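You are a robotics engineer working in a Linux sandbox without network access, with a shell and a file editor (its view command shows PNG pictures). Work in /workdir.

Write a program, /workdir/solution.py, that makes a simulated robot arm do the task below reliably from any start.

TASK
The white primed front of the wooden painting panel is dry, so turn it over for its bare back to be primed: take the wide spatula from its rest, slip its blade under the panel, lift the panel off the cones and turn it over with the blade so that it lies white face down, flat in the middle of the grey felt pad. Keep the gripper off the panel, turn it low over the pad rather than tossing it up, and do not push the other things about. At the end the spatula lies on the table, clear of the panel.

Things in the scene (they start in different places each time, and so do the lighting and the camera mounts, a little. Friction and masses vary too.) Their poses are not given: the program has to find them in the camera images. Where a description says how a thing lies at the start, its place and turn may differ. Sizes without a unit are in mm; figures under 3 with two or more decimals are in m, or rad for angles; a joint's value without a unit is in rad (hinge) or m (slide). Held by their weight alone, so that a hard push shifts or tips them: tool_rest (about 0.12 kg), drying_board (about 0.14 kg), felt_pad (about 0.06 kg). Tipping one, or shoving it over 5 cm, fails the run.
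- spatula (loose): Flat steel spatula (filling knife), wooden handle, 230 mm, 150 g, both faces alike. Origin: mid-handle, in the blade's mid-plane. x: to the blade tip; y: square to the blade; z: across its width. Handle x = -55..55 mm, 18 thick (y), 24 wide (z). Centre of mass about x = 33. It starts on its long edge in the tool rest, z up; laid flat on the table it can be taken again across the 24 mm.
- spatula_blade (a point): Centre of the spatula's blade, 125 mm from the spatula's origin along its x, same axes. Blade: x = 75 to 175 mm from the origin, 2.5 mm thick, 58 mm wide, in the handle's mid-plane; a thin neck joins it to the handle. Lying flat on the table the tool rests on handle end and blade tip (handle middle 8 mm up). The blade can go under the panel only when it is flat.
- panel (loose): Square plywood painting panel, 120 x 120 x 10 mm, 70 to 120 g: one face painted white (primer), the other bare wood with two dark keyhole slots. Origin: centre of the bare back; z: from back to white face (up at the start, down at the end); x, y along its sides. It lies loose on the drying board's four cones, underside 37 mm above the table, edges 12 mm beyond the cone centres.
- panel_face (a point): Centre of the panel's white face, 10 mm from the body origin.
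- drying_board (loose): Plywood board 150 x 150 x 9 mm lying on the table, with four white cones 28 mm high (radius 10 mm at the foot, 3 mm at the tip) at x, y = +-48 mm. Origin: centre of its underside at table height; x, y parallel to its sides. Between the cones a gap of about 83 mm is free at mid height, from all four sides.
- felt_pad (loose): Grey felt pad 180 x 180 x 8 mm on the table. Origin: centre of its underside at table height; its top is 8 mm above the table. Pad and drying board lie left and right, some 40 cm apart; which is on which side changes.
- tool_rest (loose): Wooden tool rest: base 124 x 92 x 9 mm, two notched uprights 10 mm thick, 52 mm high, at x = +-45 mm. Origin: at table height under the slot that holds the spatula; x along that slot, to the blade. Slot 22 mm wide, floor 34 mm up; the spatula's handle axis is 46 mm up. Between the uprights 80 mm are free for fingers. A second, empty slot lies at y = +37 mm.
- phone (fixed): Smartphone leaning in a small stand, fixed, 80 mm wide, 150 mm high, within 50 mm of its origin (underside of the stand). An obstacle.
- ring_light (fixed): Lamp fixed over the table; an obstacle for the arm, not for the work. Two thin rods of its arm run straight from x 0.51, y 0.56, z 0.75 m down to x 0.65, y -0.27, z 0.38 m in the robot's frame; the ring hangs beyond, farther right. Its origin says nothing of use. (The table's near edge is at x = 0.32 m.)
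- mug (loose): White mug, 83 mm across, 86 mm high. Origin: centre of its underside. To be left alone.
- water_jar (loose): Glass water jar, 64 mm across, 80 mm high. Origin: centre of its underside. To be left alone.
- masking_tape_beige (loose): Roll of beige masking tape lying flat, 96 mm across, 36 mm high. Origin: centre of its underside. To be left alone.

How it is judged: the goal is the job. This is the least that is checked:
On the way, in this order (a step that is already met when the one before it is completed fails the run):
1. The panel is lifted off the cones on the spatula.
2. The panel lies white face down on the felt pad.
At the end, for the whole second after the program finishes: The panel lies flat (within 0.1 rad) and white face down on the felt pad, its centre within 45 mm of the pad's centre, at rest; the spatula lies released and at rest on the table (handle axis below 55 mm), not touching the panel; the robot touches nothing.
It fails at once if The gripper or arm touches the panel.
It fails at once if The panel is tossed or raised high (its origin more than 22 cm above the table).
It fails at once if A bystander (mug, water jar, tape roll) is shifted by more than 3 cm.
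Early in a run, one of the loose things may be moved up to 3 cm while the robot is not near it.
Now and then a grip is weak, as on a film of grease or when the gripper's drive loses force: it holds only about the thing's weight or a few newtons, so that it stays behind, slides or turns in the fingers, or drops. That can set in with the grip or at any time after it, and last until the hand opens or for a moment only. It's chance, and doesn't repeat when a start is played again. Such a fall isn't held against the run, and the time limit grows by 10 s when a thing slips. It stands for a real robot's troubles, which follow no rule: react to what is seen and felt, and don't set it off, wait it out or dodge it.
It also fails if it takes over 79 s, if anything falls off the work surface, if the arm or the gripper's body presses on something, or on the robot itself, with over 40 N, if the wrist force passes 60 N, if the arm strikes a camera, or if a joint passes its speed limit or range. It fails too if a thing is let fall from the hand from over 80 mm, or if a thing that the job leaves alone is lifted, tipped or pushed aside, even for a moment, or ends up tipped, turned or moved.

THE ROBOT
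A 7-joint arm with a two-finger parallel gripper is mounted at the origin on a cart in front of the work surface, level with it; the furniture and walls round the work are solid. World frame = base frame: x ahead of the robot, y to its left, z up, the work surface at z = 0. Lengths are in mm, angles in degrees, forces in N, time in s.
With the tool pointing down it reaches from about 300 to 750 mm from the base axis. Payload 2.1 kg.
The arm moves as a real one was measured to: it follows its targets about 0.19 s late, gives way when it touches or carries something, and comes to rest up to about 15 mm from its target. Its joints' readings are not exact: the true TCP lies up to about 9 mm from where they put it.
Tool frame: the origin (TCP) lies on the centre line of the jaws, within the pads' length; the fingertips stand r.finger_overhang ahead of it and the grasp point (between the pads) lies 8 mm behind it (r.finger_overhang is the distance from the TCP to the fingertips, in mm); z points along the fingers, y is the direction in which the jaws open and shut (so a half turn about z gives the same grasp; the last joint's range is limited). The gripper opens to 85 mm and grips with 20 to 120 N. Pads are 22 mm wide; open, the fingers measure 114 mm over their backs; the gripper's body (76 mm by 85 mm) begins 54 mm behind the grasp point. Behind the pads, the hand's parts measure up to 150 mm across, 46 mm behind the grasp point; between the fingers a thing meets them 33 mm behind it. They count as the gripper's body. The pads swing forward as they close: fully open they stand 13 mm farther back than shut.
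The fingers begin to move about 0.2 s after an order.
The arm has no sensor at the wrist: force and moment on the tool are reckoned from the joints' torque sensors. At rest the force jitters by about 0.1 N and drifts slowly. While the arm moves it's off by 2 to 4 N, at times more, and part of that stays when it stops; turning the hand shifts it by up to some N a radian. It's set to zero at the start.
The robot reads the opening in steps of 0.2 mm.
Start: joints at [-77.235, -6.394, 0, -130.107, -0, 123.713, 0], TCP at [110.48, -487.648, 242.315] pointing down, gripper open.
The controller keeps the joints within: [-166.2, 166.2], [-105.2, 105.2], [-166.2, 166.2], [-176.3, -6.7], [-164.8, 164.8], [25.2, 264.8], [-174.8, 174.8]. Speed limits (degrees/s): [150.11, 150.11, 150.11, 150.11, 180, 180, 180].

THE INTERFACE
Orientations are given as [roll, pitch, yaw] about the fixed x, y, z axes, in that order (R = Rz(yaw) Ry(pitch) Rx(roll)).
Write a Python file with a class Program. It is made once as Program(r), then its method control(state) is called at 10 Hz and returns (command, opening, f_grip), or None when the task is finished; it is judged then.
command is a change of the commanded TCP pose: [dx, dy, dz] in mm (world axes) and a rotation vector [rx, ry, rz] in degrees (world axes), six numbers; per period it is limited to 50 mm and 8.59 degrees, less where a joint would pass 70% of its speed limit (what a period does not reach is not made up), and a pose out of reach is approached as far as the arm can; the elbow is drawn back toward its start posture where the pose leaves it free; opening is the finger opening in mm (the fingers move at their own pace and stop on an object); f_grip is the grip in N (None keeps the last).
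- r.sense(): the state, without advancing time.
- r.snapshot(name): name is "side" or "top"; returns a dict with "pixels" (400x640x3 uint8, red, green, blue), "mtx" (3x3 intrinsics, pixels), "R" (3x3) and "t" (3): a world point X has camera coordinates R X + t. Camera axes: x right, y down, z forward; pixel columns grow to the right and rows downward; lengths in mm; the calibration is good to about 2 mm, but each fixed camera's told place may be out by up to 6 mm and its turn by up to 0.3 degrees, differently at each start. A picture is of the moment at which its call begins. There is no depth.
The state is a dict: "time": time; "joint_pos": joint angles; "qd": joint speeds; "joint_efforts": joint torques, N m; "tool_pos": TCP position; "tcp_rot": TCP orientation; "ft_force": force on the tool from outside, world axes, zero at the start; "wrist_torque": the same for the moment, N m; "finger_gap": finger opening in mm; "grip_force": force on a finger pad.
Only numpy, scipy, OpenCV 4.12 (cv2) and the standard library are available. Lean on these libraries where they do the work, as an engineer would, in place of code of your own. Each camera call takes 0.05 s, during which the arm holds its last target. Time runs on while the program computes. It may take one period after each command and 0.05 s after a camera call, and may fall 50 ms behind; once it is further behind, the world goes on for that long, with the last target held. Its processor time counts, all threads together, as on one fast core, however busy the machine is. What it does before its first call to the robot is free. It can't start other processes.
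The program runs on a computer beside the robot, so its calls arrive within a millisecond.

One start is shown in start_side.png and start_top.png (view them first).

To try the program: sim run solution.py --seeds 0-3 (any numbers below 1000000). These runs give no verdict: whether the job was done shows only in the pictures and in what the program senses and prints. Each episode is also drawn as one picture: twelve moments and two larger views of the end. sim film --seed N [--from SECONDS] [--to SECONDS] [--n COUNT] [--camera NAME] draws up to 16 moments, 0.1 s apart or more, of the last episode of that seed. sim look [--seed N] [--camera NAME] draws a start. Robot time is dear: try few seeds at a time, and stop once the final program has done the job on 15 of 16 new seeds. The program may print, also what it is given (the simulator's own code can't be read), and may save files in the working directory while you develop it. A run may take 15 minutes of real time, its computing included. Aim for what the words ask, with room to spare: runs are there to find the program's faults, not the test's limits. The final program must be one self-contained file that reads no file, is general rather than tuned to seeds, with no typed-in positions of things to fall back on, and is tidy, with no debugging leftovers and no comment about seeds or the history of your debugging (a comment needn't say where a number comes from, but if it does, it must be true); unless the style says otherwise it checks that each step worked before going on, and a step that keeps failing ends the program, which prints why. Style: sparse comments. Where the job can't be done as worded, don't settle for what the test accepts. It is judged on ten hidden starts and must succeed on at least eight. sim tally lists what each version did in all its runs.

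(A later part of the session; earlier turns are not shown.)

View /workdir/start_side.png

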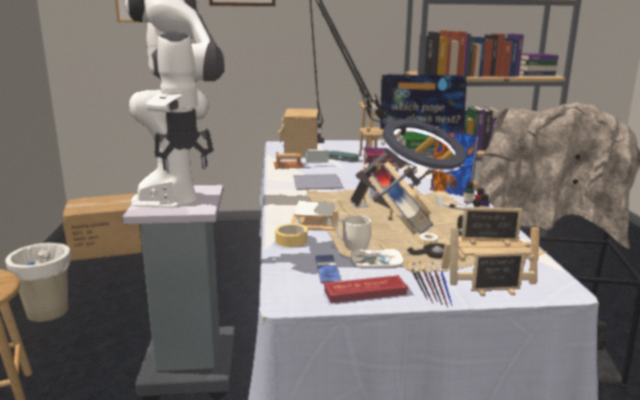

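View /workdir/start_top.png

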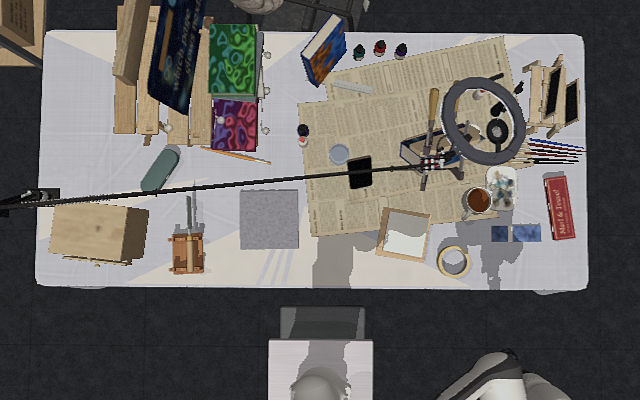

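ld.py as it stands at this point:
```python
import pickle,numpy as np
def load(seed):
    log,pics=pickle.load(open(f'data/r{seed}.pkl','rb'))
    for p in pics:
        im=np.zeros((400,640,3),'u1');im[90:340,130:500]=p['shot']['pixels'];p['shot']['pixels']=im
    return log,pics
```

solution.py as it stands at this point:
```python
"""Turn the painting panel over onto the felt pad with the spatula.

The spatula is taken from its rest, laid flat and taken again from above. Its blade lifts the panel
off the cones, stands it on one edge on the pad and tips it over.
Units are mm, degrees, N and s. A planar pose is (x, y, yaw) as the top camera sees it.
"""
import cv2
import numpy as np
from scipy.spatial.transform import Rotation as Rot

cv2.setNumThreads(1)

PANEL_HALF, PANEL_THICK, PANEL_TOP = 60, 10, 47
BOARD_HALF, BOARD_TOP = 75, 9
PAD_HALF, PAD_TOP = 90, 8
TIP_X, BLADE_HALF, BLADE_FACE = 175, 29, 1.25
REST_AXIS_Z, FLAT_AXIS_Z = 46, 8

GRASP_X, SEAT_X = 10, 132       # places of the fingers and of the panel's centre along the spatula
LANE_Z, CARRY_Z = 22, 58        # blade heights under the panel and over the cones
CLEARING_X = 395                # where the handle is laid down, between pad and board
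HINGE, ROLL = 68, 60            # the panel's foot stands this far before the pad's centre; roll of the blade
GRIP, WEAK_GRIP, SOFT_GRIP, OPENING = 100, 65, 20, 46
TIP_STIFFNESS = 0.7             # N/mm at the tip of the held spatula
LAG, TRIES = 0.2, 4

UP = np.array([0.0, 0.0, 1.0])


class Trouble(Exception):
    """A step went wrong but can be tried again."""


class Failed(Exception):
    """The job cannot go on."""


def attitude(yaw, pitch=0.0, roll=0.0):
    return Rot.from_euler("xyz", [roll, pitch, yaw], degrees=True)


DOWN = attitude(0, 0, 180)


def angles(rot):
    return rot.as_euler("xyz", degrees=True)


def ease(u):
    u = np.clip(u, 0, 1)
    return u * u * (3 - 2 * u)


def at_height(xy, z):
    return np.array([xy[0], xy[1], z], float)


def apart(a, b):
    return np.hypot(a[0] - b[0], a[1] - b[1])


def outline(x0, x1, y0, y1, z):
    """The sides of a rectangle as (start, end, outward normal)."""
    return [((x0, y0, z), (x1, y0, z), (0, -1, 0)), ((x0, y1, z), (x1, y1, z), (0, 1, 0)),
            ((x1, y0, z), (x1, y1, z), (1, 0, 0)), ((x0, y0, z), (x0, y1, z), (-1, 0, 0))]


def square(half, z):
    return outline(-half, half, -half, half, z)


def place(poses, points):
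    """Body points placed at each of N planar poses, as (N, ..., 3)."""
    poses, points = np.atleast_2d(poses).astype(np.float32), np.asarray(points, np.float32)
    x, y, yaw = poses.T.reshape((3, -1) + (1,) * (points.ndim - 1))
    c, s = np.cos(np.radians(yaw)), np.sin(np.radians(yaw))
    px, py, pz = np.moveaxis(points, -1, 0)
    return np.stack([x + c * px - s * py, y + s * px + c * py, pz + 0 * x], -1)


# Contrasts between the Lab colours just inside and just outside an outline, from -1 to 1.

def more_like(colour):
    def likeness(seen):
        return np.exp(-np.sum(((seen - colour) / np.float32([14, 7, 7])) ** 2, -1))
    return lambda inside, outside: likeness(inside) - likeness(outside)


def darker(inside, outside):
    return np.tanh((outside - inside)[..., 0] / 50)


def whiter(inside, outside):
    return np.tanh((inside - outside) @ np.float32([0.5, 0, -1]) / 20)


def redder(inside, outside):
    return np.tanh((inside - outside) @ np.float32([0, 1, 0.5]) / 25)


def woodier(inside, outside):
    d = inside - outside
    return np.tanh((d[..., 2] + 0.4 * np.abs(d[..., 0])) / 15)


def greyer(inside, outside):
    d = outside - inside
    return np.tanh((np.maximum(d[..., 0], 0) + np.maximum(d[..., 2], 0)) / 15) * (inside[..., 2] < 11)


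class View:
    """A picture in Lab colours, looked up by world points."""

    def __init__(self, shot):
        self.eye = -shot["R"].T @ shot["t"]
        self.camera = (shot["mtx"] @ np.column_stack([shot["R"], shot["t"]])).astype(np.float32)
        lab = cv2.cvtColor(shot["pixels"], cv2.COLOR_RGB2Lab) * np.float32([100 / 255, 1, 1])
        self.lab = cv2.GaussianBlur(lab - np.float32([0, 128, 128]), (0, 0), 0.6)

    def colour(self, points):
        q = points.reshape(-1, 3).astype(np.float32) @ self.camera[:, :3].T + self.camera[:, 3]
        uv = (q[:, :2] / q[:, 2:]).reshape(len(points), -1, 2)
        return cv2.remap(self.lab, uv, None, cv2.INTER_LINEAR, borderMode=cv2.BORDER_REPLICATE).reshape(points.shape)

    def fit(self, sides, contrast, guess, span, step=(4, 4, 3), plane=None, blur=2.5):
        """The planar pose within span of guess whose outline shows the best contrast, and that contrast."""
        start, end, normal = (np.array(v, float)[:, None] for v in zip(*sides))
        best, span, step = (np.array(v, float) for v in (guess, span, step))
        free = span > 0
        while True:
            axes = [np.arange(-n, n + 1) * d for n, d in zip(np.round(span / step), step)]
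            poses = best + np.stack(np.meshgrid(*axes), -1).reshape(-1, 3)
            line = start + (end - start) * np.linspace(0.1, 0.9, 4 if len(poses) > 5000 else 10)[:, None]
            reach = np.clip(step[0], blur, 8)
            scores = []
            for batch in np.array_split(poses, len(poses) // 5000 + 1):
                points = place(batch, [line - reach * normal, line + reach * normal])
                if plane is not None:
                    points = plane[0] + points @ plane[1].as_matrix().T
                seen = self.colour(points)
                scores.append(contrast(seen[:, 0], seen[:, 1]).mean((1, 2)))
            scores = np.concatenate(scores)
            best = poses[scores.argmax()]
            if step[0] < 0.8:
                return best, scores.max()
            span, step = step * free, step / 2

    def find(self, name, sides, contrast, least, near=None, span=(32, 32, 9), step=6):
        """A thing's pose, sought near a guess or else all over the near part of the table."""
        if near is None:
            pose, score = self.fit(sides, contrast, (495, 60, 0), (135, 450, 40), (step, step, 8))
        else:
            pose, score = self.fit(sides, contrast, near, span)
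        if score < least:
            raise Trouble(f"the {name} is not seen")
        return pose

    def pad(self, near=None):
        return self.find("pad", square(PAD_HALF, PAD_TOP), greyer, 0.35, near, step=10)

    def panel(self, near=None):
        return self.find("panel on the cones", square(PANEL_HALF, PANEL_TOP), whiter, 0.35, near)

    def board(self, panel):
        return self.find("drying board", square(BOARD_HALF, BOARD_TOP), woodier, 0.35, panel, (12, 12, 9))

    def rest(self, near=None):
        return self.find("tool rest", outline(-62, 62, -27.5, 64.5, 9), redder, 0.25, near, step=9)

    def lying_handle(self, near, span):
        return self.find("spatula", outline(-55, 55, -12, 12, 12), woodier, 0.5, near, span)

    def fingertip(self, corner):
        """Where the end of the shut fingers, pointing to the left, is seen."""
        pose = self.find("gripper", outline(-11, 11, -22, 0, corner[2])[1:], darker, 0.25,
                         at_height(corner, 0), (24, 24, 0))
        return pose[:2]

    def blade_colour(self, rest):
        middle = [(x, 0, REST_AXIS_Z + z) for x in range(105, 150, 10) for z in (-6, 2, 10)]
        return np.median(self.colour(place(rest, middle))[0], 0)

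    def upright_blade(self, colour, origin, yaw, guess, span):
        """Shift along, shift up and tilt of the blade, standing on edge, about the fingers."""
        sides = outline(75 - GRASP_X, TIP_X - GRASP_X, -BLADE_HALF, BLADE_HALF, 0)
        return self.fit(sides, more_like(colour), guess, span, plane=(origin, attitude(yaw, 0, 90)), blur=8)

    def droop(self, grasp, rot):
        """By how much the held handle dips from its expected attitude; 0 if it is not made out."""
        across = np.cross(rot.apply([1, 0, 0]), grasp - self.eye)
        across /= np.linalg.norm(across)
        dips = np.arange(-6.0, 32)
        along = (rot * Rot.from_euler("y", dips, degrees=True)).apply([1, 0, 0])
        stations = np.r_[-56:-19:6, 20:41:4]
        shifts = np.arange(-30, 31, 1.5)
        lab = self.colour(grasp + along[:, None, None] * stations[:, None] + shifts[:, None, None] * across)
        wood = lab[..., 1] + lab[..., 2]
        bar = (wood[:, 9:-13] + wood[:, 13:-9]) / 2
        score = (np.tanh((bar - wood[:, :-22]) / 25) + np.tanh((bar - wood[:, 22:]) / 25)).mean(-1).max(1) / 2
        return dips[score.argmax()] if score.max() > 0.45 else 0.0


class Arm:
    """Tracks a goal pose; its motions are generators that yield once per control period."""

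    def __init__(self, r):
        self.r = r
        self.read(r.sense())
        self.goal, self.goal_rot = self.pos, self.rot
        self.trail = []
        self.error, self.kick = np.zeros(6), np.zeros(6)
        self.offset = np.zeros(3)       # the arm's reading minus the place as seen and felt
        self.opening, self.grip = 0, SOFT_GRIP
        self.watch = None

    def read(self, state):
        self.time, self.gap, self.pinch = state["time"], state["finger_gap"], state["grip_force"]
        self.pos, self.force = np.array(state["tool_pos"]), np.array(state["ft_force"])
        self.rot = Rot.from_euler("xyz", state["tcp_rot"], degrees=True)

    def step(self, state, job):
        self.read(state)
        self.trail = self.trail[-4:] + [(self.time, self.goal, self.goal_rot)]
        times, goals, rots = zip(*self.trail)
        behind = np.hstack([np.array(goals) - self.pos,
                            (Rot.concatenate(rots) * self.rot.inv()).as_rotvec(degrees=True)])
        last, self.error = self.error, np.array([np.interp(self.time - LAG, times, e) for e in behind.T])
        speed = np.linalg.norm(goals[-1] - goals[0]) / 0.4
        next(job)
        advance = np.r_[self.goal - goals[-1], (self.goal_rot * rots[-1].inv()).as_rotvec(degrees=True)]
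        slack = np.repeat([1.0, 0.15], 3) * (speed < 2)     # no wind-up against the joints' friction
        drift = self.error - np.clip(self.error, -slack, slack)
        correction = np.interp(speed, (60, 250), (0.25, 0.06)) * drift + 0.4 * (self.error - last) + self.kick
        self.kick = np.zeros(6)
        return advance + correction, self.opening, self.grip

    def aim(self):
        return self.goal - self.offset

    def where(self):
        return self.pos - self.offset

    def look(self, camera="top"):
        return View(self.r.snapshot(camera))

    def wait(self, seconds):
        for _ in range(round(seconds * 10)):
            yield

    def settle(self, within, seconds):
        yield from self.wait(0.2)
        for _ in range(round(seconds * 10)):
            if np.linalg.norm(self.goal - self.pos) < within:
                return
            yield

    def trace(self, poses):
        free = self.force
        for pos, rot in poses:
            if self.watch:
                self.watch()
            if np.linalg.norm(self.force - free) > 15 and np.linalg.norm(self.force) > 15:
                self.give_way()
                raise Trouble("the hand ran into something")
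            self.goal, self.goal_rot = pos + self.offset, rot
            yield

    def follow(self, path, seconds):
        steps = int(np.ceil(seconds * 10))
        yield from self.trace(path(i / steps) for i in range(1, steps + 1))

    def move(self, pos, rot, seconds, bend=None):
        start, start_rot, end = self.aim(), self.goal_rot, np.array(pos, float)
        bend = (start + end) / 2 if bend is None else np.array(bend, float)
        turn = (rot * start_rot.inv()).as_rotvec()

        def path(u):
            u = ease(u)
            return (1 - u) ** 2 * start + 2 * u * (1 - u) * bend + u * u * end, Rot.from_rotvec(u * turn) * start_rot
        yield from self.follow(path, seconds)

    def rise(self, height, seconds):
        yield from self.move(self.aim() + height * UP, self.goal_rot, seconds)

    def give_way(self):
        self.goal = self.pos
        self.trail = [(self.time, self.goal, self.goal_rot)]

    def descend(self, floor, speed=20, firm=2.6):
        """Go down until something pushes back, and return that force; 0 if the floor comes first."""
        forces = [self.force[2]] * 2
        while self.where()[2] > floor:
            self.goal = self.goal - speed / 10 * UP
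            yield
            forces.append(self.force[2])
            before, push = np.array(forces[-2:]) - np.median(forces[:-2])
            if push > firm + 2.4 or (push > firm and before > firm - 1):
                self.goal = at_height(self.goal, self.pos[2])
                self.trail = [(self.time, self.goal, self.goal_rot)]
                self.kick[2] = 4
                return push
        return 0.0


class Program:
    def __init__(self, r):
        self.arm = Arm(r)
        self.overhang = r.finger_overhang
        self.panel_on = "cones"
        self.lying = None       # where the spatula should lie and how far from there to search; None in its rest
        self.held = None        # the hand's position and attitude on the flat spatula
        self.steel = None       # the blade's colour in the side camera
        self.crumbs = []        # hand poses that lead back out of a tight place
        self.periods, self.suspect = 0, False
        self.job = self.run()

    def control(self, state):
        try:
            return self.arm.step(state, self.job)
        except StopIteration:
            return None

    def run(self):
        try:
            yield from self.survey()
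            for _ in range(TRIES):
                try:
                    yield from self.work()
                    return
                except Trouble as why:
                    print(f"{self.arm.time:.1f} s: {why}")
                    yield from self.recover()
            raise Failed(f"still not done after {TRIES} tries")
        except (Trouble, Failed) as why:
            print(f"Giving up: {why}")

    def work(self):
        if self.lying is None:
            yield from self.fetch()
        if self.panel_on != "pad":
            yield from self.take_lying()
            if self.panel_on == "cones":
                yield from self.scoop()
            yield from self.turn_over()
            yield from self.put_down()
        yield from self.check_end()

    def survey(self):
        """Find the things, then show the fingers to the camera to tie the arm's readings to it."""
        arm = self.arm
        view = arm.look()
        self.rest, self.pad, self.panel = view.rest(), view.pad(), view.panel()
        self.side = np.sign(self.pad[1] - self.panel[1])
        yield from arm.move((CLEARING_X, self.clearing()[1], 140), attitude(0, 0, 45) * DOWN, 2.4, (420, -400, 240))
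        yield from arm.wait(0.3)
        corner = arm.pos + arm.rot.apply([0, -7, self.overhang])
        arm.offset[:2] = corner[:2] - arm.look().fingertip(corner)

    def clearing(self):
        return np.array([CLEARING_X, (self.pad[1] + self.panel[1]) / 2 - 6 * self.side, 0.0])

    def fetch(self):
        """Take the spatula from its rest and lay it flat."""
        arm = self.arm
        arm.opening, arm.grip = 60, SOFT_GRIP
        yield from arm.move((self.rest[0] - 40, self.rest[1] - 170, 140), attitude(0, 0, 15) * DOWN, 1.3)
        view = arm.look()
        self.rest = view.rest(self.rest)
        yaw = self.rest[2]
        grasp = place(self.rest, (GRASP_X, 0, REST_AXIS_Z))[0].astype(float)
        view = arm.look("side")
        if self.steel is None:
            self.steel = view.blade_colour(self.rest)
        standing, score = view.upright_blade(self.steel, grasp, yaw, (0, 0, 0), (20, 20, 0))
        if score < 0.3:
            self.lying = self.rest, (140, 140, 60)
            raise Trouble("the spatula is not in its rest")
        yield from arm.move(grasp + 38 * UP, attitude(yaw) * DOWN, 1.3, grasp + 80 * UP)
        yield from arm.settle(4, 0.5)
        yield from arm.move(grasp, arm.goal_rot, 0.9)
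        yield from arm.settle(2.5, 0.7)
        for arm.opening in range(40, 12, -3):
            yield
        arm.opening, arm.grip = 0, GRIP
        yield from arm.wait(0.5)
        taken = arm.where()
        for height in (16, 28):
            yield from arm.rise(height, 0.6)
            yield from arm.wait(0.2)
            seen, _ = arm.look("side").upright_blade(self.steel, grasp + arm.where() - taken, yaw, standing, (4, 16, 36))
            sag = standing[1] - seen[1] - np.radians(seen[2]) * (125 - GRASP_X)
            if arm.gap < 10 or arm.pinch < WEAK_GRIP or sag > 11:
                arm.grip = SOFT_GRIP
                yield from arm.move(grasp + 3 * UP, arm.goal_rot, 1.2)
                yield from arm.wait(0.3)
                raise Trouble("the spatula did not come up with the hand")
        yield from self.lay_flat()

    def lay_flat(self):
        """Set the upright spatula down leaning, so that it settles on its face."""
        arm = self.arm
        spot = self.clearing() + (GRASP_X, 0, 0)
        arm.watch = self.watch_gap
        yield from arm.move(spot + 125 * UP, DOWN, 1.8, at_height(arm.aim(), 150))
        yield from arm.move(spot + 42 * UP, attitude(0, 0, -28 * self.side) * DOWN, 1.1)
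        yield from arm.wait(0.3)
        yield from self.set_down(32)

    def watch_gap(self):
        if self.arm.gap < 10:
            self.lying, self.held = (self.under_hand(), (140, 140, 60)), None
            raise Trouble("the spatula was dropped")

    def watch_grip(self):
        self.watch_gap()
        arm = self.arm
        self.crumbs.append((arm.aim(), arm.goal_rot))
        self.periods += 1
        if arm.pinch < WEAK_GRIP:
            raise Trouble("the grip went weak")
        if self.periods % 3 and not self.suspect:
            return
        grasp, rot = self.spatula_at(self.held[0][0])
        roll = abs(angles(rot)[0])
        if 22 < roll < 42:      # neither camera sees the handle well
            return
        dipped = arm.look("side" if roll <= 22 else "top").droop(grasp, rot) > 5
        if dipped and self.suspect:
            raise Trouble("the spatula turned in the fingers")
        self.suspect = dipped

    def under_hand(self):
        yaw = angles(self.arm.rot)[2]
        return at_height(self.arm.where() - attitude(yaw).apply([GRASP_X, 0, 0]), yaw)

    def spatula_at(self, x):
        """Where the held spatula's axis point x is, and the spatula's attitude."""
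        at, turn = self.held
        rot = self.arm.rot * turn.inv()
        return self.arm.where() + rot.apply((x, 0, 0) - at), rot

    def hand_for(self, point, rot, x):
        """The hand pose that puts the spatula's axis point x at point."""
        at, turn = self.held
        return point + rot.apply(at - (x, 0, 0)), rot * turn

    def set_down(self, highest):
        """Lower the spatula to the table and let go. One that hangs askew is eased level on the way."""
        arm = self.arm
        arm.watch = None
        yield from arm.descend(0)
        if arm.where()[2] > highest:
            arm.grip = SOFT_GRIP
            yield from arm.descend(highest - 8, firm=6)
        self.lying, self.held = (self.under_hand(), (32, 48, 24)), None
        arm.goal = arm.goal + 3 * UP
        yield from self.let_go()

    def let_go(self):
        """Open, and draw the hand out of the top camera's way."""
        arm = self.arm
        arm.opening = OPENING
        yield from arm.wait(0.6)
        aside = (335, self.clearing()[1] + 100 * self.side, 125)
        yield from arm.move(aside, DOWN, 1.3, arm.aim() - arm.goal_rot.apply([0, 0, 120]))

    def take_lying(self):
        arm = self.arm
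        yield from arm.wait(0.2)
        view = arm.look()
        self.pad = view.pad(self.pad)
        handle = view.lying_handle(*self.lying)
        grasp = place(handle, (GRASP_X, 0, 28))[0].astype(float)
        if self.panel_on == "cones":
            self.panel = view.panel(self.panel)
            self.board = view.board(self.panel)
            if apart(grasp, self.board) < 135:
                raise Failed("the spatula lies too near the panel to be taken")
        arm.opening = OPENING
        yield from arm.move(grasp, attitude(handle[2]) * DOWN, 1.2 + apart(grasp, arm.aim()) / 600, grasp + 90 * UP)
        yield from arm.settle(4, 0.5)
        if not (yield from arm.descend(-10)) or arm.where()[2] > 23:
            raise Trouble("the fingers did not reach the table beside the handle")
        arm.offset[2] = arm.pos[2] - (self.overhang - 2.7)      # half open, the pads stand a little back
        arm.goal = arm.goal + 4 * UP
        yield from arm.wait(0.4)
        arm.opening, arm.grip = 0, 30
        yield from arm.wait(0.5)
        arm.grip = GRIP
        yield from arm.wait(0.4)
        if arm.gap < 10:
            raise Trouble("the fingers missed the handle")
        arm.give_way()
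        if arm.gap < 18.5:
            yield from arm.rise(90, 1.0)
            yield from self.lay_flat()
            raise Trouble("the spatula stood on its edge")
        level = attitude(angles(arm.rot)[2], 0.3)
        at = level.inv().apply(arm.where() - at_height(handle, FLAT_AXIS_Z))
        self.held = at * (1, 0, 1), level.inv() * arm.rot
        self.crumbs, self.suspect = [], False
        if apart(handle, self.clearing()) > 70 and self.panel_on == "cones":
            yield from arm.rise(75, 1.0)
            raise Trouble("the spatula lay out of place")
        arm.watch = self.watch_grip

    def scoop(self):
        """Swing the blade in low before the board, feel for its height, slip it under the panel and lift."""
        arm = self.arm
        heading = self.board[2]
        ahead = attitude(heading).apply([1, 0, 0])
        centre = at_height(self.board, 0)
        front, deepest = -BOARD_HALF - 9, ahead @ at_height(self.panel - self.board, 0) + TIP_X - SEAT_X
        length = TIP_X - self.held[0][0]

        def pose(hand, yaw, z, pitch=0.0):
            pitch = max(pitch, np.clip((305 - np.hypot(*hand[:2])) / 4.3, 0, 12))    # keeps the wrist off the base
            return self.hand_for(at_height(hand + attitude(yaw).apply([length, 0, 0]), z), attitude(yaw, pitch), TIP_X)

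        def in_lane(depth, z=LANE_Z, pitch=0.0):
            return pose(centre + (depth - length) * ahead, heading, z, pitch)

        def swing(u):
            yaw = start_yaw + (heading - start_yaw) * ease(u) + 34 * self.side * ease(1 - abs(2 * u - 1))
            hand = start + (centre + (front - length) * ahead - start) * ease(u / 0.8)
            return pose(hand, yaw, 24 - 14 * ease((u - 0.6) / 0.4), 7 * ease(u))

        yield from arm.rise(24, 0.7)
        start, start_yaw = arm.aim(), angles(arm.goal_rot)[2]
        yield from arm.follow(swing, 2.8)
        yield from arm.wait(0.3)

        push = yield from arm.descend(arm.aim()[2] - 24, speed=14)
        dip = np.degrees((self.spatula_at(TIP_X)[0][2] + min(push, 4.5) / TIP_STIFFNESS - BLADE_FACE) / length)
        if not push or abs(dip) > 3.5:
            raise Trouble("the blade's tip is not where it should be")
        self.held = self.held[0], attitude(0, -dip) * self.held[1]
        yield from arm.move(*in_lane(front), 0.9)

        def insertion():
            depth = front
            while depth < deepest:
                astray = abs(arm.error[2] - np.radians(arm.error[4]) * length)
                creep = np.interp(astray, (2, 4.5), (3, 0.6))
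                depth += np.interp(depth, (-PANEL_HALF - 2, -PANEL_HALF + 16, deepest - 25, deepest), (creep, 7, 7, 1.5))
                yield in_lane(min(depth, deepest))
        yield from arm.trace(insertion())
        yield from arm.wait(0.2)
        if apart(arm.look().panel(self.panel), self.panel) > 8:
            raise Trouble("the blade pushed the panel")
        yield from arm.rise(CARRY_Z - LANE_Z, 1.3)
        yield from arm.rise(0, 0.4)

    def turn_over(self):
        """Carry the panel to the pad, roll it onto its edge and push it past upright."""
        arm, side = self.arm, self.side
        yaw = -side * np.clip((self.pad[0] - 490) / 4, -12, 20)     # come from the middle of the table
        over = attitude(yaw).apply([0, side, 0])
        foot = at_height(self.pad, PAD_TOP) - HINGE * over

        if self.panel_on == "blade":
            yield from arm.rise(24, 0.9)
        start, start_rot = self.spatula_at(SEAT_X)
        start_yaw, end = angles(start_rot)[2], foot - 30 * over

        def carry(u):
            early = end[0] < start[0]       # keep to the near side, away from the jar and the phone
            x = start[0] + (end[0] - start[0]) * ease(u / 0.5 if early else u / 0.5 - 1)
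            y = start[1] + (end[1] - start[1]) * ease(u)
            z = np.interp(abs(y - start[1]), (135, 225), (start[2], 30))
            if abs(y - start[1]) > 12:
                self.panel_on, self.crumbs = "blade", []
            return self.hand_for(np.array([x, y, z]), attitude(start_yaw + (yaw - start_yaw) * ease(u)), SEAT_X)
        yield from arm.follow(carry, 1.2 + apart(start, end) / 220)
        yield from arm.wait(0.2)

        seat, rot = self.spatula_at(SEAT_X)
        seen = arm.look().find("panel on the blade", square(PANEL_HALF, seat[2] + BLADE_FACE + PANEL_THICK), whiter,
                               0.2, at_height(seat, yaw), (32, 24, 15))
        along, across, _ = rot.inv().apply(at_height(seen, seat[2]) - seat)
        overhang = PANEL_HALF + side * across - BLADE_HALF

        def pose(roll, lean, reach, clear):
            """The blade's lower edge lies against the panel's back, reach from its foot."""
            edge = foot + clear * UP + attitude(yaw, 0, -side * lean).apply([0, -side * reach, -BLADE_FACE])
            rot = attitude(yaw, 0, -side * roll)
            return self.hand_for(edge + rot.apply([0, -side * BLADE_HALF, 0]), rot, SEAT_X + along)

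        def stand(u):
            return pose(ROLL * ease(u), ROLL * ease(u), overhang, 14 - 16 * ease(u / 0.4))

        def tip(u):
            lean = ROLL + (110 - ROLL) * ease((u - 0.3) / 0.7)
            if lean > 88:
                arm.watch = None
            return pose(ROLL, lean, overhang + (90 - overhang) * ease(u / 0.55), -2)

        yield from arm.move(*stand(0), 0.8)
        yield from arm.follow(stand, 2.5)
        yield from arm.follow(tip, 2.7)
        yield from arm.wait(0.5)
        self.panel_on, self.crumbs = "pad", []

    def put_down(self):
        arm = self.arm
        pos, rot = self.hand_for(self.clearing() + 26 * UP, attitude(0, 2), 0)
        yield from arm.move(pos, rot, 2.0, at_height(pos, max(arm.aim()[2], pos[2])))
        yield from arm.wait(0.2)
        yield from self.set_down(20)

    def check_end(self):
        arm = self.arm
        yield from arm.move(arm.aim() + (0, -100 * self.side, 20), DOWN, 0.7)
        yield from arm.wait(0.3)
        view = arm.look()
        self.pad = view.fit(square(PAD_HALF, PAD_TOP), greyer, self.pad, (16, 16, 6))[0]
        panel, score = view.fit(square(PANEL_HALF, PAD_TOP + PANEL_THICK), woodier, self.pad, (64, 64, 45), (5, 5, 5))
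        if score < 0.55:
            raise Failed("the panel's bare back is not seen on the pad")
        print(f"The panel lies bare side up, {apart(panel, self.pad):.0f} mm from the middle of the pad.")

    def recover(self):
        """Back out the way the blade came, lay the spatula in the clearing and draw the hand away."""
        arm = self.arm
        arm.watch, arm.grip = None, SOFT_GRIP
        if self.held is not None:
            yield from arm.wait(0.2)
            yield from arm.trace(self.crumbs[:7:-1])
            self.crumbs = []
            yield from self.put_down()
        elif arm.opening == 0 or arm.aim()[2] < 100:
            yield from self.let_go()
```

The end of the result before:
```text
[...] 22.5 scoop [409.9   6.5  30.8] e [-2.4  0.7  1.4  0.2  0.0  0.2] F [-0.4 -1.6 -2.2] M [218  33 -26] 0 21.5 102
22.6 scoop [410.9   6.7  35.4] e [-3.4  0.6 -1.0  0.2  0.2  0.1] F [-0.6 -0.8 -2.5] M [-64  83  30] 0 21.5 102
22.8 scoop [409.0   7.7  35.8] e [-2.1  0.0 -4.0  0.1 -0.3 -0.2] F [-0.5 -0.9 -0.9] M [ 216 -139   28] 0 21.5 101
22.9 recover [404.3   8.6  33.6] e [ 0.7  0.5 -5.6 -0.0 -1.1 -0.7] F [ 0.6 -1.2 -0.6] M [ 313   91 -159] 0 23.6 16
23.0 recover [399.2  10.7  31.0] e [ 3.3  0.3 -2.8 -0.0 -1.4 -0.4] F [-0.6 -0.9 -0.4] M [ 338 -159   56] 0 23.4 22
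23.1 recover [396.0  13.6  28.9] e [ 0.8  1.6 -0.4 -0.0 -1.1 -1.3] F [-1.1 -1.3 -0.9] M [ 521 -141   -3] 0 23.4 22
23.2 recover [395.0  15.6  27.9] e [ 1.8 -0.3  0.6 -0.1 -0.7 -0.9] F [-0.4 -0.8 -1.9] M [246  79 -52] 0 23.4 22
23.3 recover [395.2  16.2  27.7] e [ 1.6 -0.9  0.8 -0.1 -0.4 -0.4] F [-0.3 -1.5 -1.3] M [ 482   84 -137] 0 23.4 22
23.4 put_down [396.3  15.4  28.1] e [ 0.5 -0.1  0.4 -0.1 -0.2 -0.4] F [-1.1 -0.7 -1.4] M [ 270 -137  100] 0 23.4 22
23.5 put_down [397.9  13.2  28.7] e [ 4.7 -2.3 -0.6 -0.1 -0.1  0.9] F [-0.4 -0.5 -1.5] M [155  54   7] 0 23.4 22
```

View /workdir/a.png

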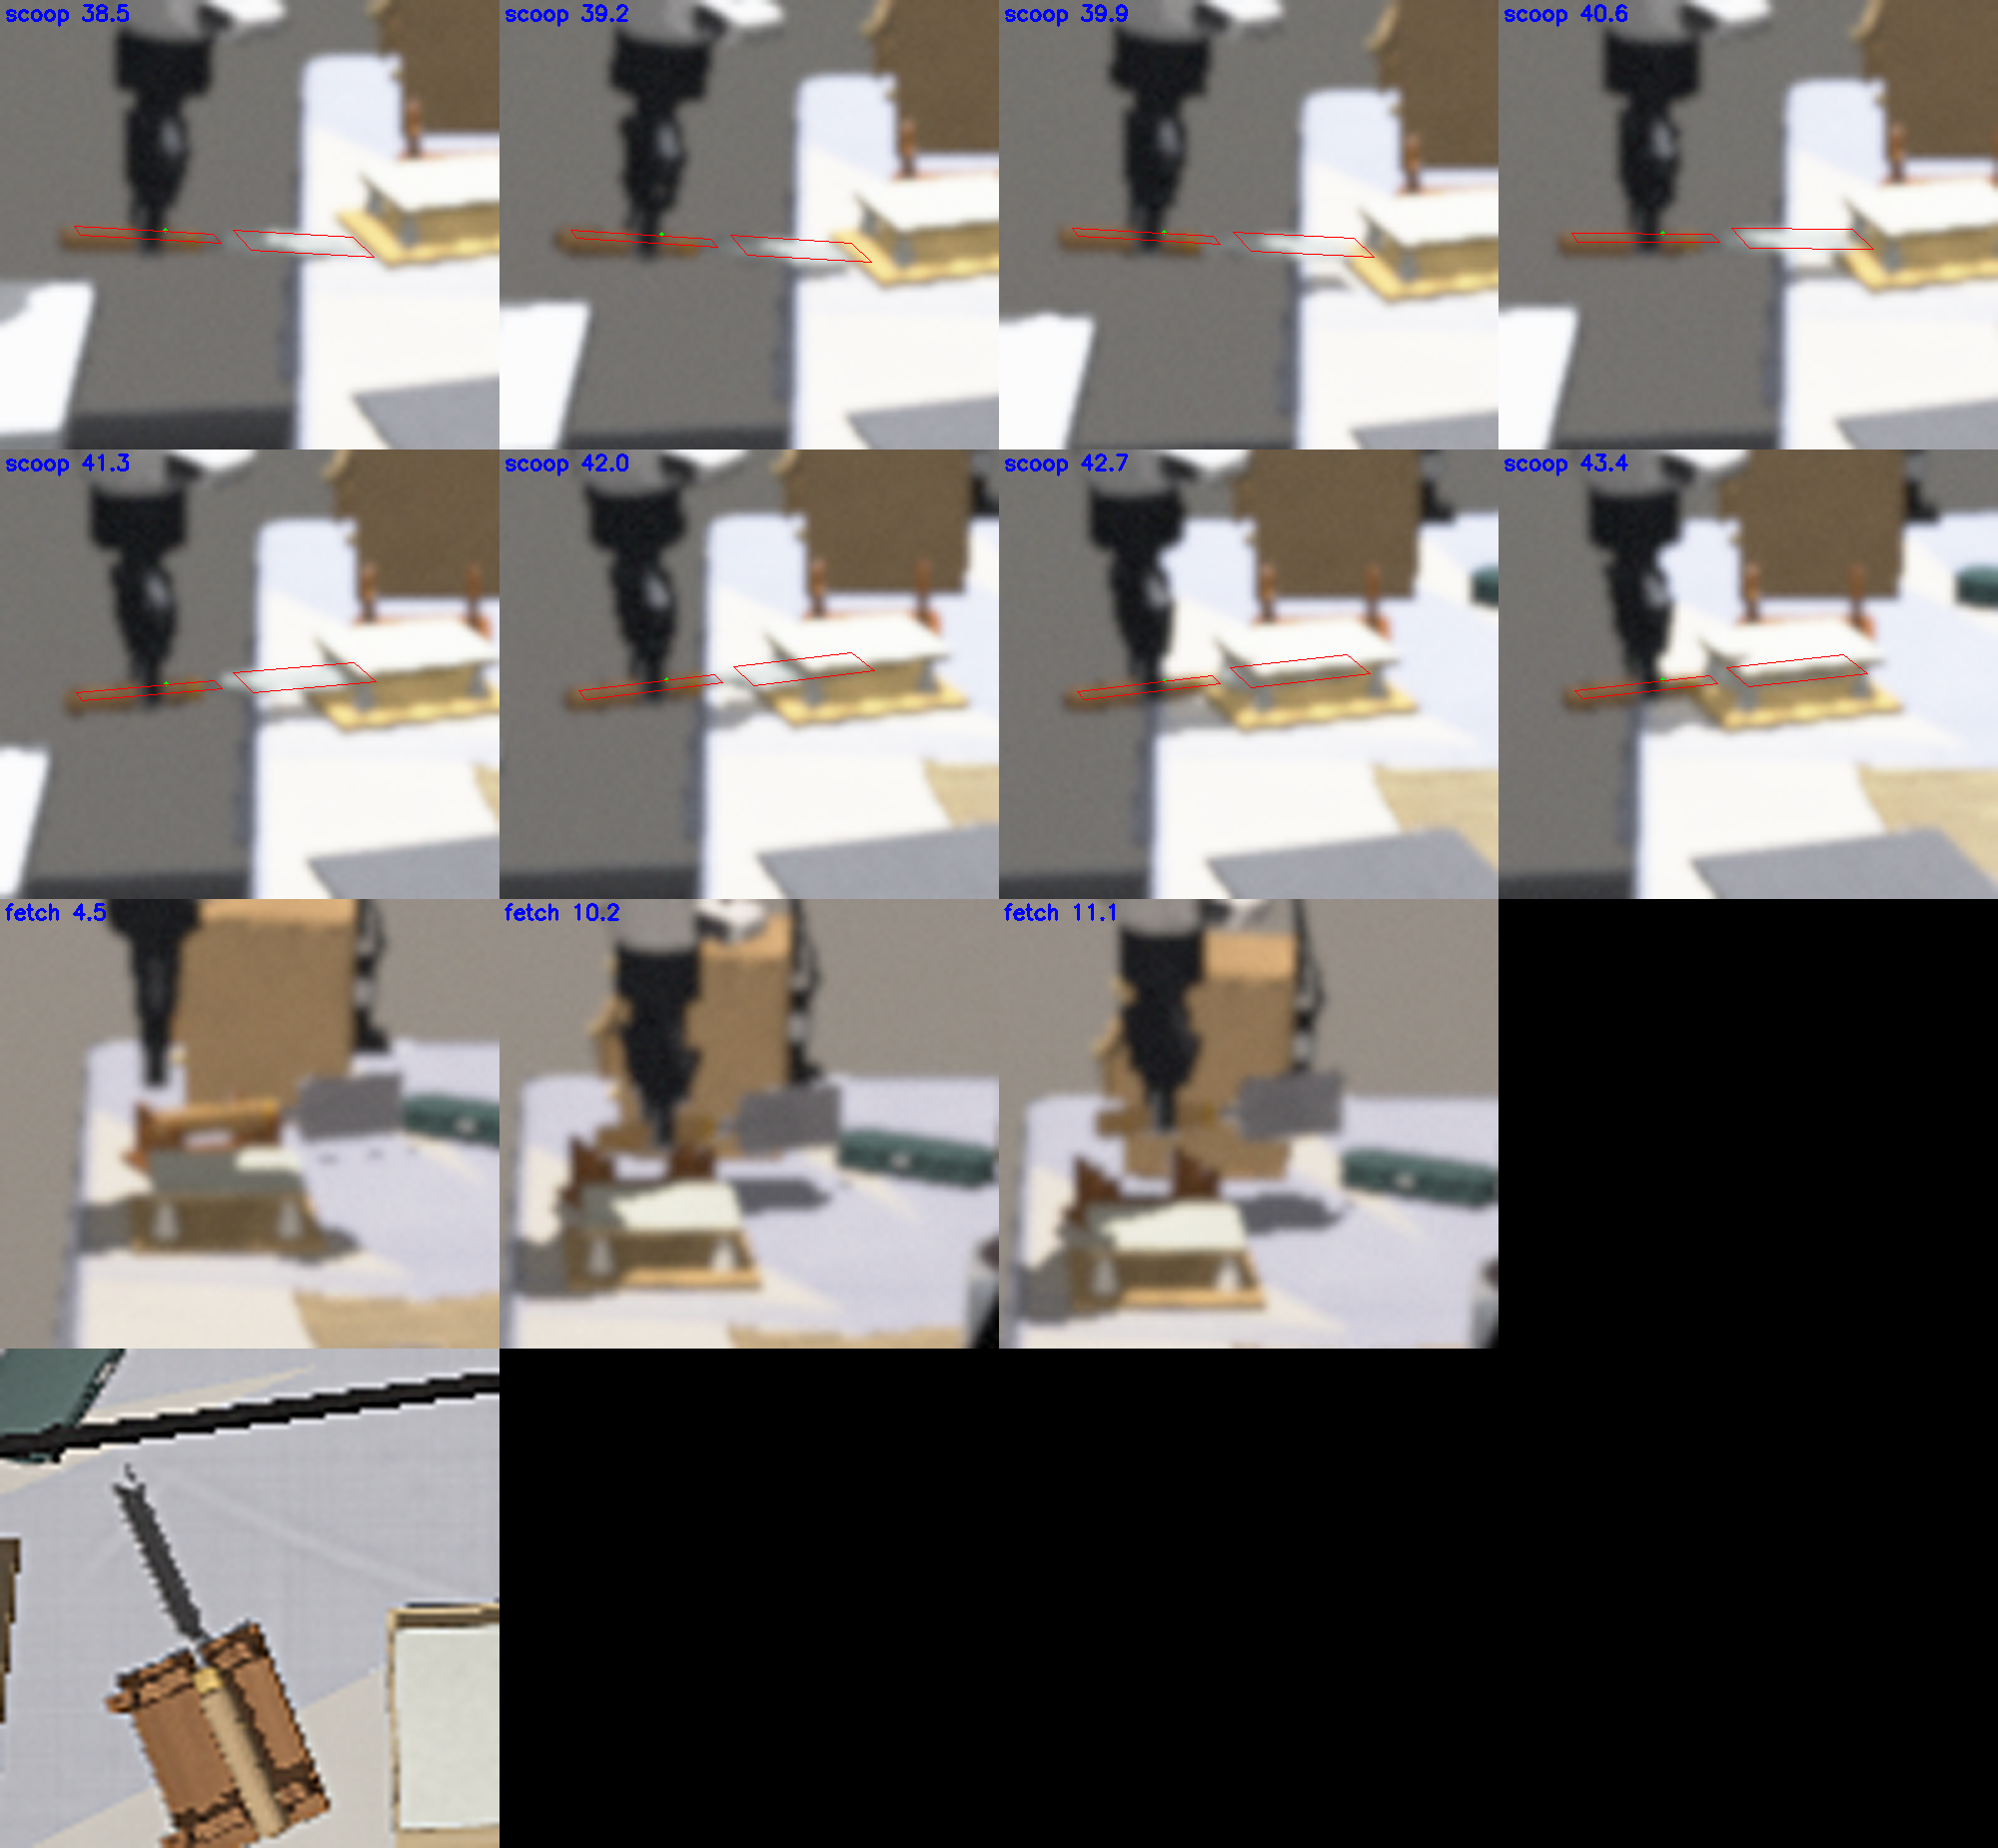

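```bash
cd /workdir; python3 - <<'E'
s=open('solution.py').read()
def rep(a,b):
    global s
    assert s.count(a)==1,a
    s=s.replace(a,b)
def between(a,b,new):
    global s
    i=s.index(a);j=s.index(b,i) if b else len(s)
    s=s[:i]+new+s[j:]
rep("shifts = np.arange(-30, 31, 1.5)","shifts = np.arange(-22.5, 23, 1.5)")
rep('''    def lying_handle(self, near, span):
        return self.find("spatula", outline(-55, 55, -12, 12, 12), woodier, 0.5, near, span)''','''    def handle(self, near, span=(32, 48, 24), z=12):
        return self.find("spatula", outline(-55, 55, -12, 12, z), woodier, 0.45, near, span)''')
rep('''        self.lying = None       # where the spatula should lie and how far from there to search; None in its rest
''','''        self.spatula = "in its rest"
        self.handle = None      # about where the spatula was let go or lost
''')
rep("        self.steel = None       # the blade's colour in the side camera\n","        self.side_shift = None  # how far things appear shifted in the side camera\n")
rep("self.periods, self.suspect = 0, False","self.periods, self.suspect, self.misses = 0, False, 0")
between("    def work(self):","    def survey",'''    def work(self):
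        if self.spatula == "in its rest":
            yield from self.fetch()
        elif self.spatula == "lost":
            yield from self.retrieve()
        if self.panel_on != "pad":
            yield from self.take_flat()
            if self.panel_on == "cones":
                yield from self.scoop()
            yield from self.turn_over()
            yield from self.put_down()
        yield from self.check_end()

''')
between("    def fetch(self):","    def watch_grip",'''    def fetch(self):
        """Take the spatula from its rest and lay it flat."""
        arm = self.arm
        arm.opening = 60
        yield from arm.move((self.rest[0] - 40, self.rest[1] - 170, 140), attitude(0, 0, 15) * DOWN, 1.3)
        self.rest = arm.look().rest(self.rest)
        yaw = self.rest[2]
        grasp = place(self.rest, (GRASP_X, 0, REST_AXIS_Z))[0].astype(float)
        view = arm.look("side")
        steel = view.blade_colour(self.rest)
        standing = view.upright_blade(steel, grasp, yaw, (0, 0, 0), (20, 20, 0))
        self.side_shift = np.array([standing[0], 0, standing[1]])
        yield from arm.move(grasp + 38 * UP, attitude(yaw) * DOWN, 1.3, grasp + 80 * UP)
        yield from arm.settle(4, 0.5)
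        yield from arm.move(grasp, arm.goal_rot, 0.9)
        yield from arm.settle(2.5, 0.7)
        self.spatula, self.handle = "lost", self.rest
        yield from self.close()
        taken = arm.where()
        for height in (16, 28):
            yield from arm.rise(height, 0.6)
            yield from arm.wait(0.2)
            seen = arm.look("side").upright_blade(steel, grasp + arm.where() - taken, yaw, standing, (4, 16, 36))
            sag = standing[1] - seen[1] - np.radians(seen[2]) * (125 - GRASP_X)
            if arm.gap < EMPTY or arm.pinch < WEAK_GRIP or sag > 11:
                if arm.gap > EMPTY:
                    yield from arm.move(grasp + 6 * UP, arm.goal_rot, 1.2)
                    yield from arm.wait(0.3)
                raise Trouble("the spatula did not come up with the hand")
        yield from self.lay_flat()

    def close(self):
        arm = self.arm
        arm.grip = SOFT_GRIP
        for arm.opening in range(40, 12, -4):
            yield
        arm.opening = 0
        yield from arm.wait(0.1)
        arm.grip = GRIP
        yield from arm.wait(0.5)
        if arm.gap < EMPTY:
            self.misses += 1
            raise Trouble("the fingers missed the handle")

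    def retrieve(self):
        """Pick up a spatula that slipped, wherever it came to lie, and lay it in the clearing."""
        arm = self.arm
        yield from arm.wait(0.2)
        view = arm.look()
        handle = self.handle = view.handle(self.handle, (100, 120, 48))
        if self.panel_on == "blade" or apart(handle, self.clearing()) < 50 and abs(handle[2]) < 15:
            self.spatula = "flat"
            return
        x, above, floor = GRASP_X, 45, -10
        if apart(handle, place(self.rest, (0, 18, 0))[0]) < 75:
            self.rest, handle = view.rest(self.rest), view.handle(handle, (16, 20, 9), 52)
            x = np.clip(attitude(handle[2]).inv().apply(at_height(self.rest - handle, 0))[0] + GRASP_X, -30, 35)
            above, floor = 85, 44 - 18 * self.misses
        panel = view.panel(self.panel) if self.panel_on == "cones" else self.pad
        to_panel = attitude(handle[2]).inv().apply(at_height(panel - handle, 0))
        if abs(to_panel[1]) < 120 and to_panel[0] > -110:
            x = min(x, to_panel[0] - 125)
            if x < -40:
                raise Failed("the spatula lies too near the panel to be taken")
        yield from self.reach(handle, x, above)
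        if (yield from arm.descend(floor, 26)):
            arm.goal = arm.goal + 4 * UP
        yield from arm.wait(0.4)
        yield from self.close()
        arm.watch = self.watch_gap
        if self.panel_on == "cones" and abs(to_panel[1]) < 100 and 0 < to_panel[0] < TIP_X + 75:
            yield from arm.rise(8, 0.5)     # the blade is under the panel
            back = attitude(handle[2]).apply([to_panel[0] - TIP_X - 75, 0, 0])
            yield from arm.move(arm.aim() + back, arm.goal_rot, 1.6)
        yield from arm.rise(60, 0.9)
        yield from self.lay_flat()

    def reach(self, handle, x, height):
        arm = self.arm
        arm.opening = OPENING
        above = place(handle, (x, 0, height))[0].astype(float)
        yield from arm.move(above, attitude(handle[2]) * DOWN, 1.2 + apart(above, arm.aim()) / 500, at_height(above, 125))
        yield from arm.settle(4, 0.5)

    def lay_flat(self):
        """Carry the spatula to the clearing; an upright one is set down leaning, so that it settles on its face."""
        arm = self.arm
        spot = self.clearing() + (GRASP_X, 0, 0)
        upright = arm.gap < ACROSS
        high = 110 if apart(spot, arm.aim()) < 200 else 150 if self.side > 0 else 185     # room for the blade to sag
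        arm.watch = self.watch_gap
        yield from arm.move(spot + (high - 25) * UP, DOWN, 1.9, at_height(arm.aim(), high + 60))
        yield from arm.move(spot + (42 if upright else 28) * UP, attitude(0, 0, -28 * self.side * upright) * DOWN, 1.3)
        yield from arm.wait(0.3)
        yield from self.set_down(32 if upright else 20)

    def watch_gap(self):
        if self.arm.gap < EMPTY:
            self.spatula, self.handle, self.held = "lost", self.under_hand(), None
            raise Trouble("the spatula was dropped")

''')
rep('''        self.crumbs.append((arm.aim(), arm.goal_rot))
''','''        if self.crumbs and self.crumb_distance() > 7:
            self.crumbs.append((arm.aim(), arm.goal_rot))
''')
rep('''        dipped = arm.look("side" if roll <= 22 else "top").droop(grasp, rot) > 5
''','''        camera, shift = ("side", self.side_shift) if roll <= 22 else ("top", 0)
        dipped = arm.look(camera).droop(grasp + shift, rot) > 7
''')
rep('''    def under_hand(self):''','''    def crumb_distance(self):
        pos, rot = self.crumbs[-1]
        return np.linalg.norm(self.arm.aim() - pos) + 80 * (self.arm.goal_rot * rot.inv()).magnitude()

    def start_crumbs(self):
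        self.crumbs = [(self.arm.aim(), self.arm.goal_rot)]

    def under_hand(self):''')
rep('''        self.lying, self.held = (self.under_hand(), (32, 48, 24)), None
''','''        self.spatula, self.handle, self.held = "flat", self.under_hand(), None
''')
rep("        aside = (335, self.clearing()[1] + 100 * self.side, 125)\n        yield from arm.move(aside, DOWN, 1.3, arm.aim() - arm.goal_rot.apply([0, 0, 120]))",
"""        y = arm.aim()[1] + 110 * (-self.side if self.panel_on == "pad" else self.side)
        if self.spatula == "lost":
            y = arm.aim()[1] - np.copysign(230, arm.aim()[1] - self.clearing()[1])
        aside = np.array([335, y, 130])
        yield from arm.move(aside, DOWN, 1.0 + apart(aside, arm.aim()) / 400, arm.aim() - arm.goal_rot.apply([0, 0, 120]))""")
between("    def take_lying","    def scoop",'''    def take_flat(self):
        """Take the flat spatula from above, finding the table's height with the fingertips."""
        arm = self.arm
        yield from arm.wait(0.2)
        self.spatula = "lost"
        view = arm.look()
        self.pad, self.handle = view.pad(self.pad), view.handle(self.handle)
        if self.panel_on == "cones":
            self.panel = view.panel(self.panel)
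            self.board = view.board(self.panel)
        yield from self.reach(self.handle, GRASP_X, 28)
        if not (yield from arm.descend(-10)) or arm.where()[2] > 23:
            raise Trouble("the fingers did not reach the table beside the handle")
        if self.panel_on == "cones":
            arm.offset[2] = arm.pos[2] - (self.overhang - 2.7)      # half open, the pads stand a little back
        arm.goal = arm.goal + 4 * UP
        yield from arm.wait(0.2)
        yield from self.close()
        arm.give_way()
        if arm.gap < ACROSS:
            yield from arm.rise(40, 0.7)
            yield from self.lay_flat()
            raise Trouble("the spatula stood on its edge")
        level = attitude(angles(arm.rot)[2], 0.3)
        at = level.inv().apply(arm.where() - at_height(self.handle, FLAT_AXIS_Z))
        self.held = at * (1, 0, 1), level.inv() * arm.rot
        self.crumbs, self.suspect, arm.watch = [], False, self.watch_grip

''')
rep('''        start, start_yaw = arm.aim(), angles(arm.goal_rot)[2]
''','''        self.start_crumbs()
        start, start_yaw = arm.aim(), angles(arm.goal_rot)[2]
''')
rep('''            depth = front
            while depth < deepest:
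''','''            depth, checks = front, [front + 24, front + 45]
            while depth < deepest:
                if checks and depth > checks[0]:
                    checks.pop(0)
                    self.check_unmoved()
''')
rep('''        if apart(arm.look().panel(self.panel), self.panel) > 8:
            raise Trouble("the blade pushed the panel")
''','''        self.check_unmoved()
''')
rep('''    def turn_over(self):''','''    def check_unmoved(self):
        if apart(self.arm.look().panel(self.panel), self.panel) > 6:
            raise Trouble("the blade pushed the panel")

    def turn_over(self):''')
rep('''        yield from arm.follow(stand, 2.5)
''','''        self.start_crumbs()
        yield from arm.follow(stand, 2.5)
''')
rep('''            if lean > 88:
                arm.watch = None
''','''            if lean > 88:
                arm.watch = None
''')
rep('''        self.panel_on, self.crumbs = "pad", []
''','''        self.panel_on, self.crumbs = "pad", []
''')
rep('''        pos, rot = self.hand_for(self.clearing() + 26 * UP, attitude(0, 2), 0)
        yield from arm.move(pos, rot, 2.0, at_height(pos, max(arm.aim()[2], pos[2])))
''','''        arm.watch = self.watch_gap
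        pos, rot = self.hand_for(self.clearing() + 26 * UP, attitude(0, 2), 0)
        seconds = 0.5 + max(apart(pos, arm.aim()) / 130, (rot * arm.goal_rot.inv()).magnitude() * 1.45)
        yield from arm.move(pos, rot, seconds, at_height(pos, max(arm.aim()[2], pos[2])))
''')
rep('''        yield from arm.move(arm.aim() + (0, -100 * self.side, 20), DOWN, 0.7)
        yield from arm.wait(0.3)
        view = arm.look()
        self.pad = view.fit(square(PAD_HALF, PAD_TOP), greyer, self.pad, (16, 16, 6))[0]
''','''        yield from arm.wait(0.4)
        view = arm.look()
        self.spatula = "lost"
        view.handle(self.handle)
        self.pad = view.pad(self.pad)
''')
between("        arm.watch, arm.grip = None, SOFT_GRIP",None,'''        arm.watch = self.watch_gap
        try:
            if self.held is not None:
                yield from arm.trace(self.crumbs[::-1])
                yield from self.put_down()
                return
        except Trouble as why:
            print(f"{arm.time:.1f} s: {why}")
            self.spatula, self.handle, self.held = "lost", self.under_hand(), None
        arm.watch = None
        if arm.opening == 0 or arm.aim()[2] < 100:
            yield from self.let_go()
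''')
rep("TIP_STIFFNESS =","EMPTY, ACROSS = 10, 18.8        # finger gaps: nothing held; between the handle's thickness and its width\nTIP_STIFFNESS =")
rep("plane=(origin, attitude(yaw, 0, 90)), blur=8)","plane=(origin, attitude(yaw, 0, 90)), blur=8)[0]")
open('solution.py','w').write(s)
E
cat > td.py <<'E'
from solution import *
from ld import *
import sys,pickle
for s in sys.argv[1:]:
    log,pics=load(s);r=View(pics[0]['shot']).rest();g=place(r,(10,0,46))[0]
    w=View([p for p in pics if p['name']=='side'][0]['shot']);u=w.upright_blade(w.blade_colour(r),g,r[2],(0,0,0),(20,20,0));sh=np.array([u[0],0,u[1]]);out=[]
    for p in pics:
        if p['held'] is None: continue
        st=p['st'];P=st['tool_pos']-p['offset'];R=Rot.from_euler('xyz',st['tcp_rot'],degrees=True);at,turn=p['held'];S=R*turn.inv();roll=abs(angles(S)[0])
        if (p['name']=='side' and roll<22) or (p['name']=='top' and roll>42): out.append('%d'%View(p['shot']).droop(P-S.apply([0,0,at[2]])+sh*(p['name']=='side'),S))
    print(s,sh,' '.join(out))
E
python3 td.py 0 1 2 3 4 11 12 13
```

```text
0 [-5.  0.  2.] -1 -4 -2 -4 -3 -4 -3 -1 -2 0 0 1 1 1 1 1 2 1 1 1 1 0 0 2 2 1 1 3 2 3 3 3 0 2 3 -1 4 2
1 [12.5  0.  -9.5] 0 -1 -2 -4 -4 -3 -2 -2 0 3 2 2 5 4 6 0 5 2 3 3 2 3 3 2 0 3 0 0 0 1 -1 -1 0 0 0 0 2 2
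2 [-6.  0.  9.] -1 -3 -4 -2 -4 -5 -4 -4 -4 -1 -1 0 1 0 1 0 0 0 1 1 2 2 1 1 1 6 -2 1 2 5 3 3 0 0 1 2 4 0
3 [ 3.5  0.  -9.5] -2 -3 -1 -2 -1 -1 -1 -1 -1 1 2 0 2 11 -1 -1 1 2 0 2 3 2 2 2 0 -1 4 4 4 2 -1 3 6 1 0 4 3 4
4 [-2.5  0.   3. ] -2 -6 -1 0 -1 -1 -1 -2 -2 1 2 2 0 2 3 2 1 0 2 3 0 -6 -6 0 2 1 0 0 1 1 0 0 2 0 0 1 0 1 2 2 2 3 1 -2 -1
11 [0.  0.  2.5] -2 -2 -2 -1 -2 -1 -1 0 0 -1 -1 -3 -2 -2 -2 -3 -2 -2 -2 -2 -2 -2 -2 -2 -2 -2 -2 0 -5 -4 -4 -4 -2 -2 -2 -2 -3 -3 -3 -3 -2 -2 -2 -3 -2 -1 0 0 -1 -1 -2 -1 -1 -1
12 [-15.    0.   -6.5] 0 1 0 0 0 0 0 2 1 1 0 0 0 0 0 0 -3 -1 0 -1 0 -1 -1 -2 0 -1 0 0 0 1 1 0 0 1 1 1 -5 1 -1 0 -1 0 0 -2 -1 0 -1 -2 -1 -1 -1 -1 -1 -1 0 0 0 0 0 1
13 [-8.5  0.  -2.5] 0 0 1 1 0 0 0 0 -2 -1 -2 -2 -1 -1 -1 -1 -1 -1 -1 -1 0 0 0 -1 0 -1 0 -2 0 0 0 0 -1 -1 -1 -1 1 0 0 0 -1 0 -1 -1 -2 -2 -2 -1 -1 -1 -1 -1 -1 -1 -1
```

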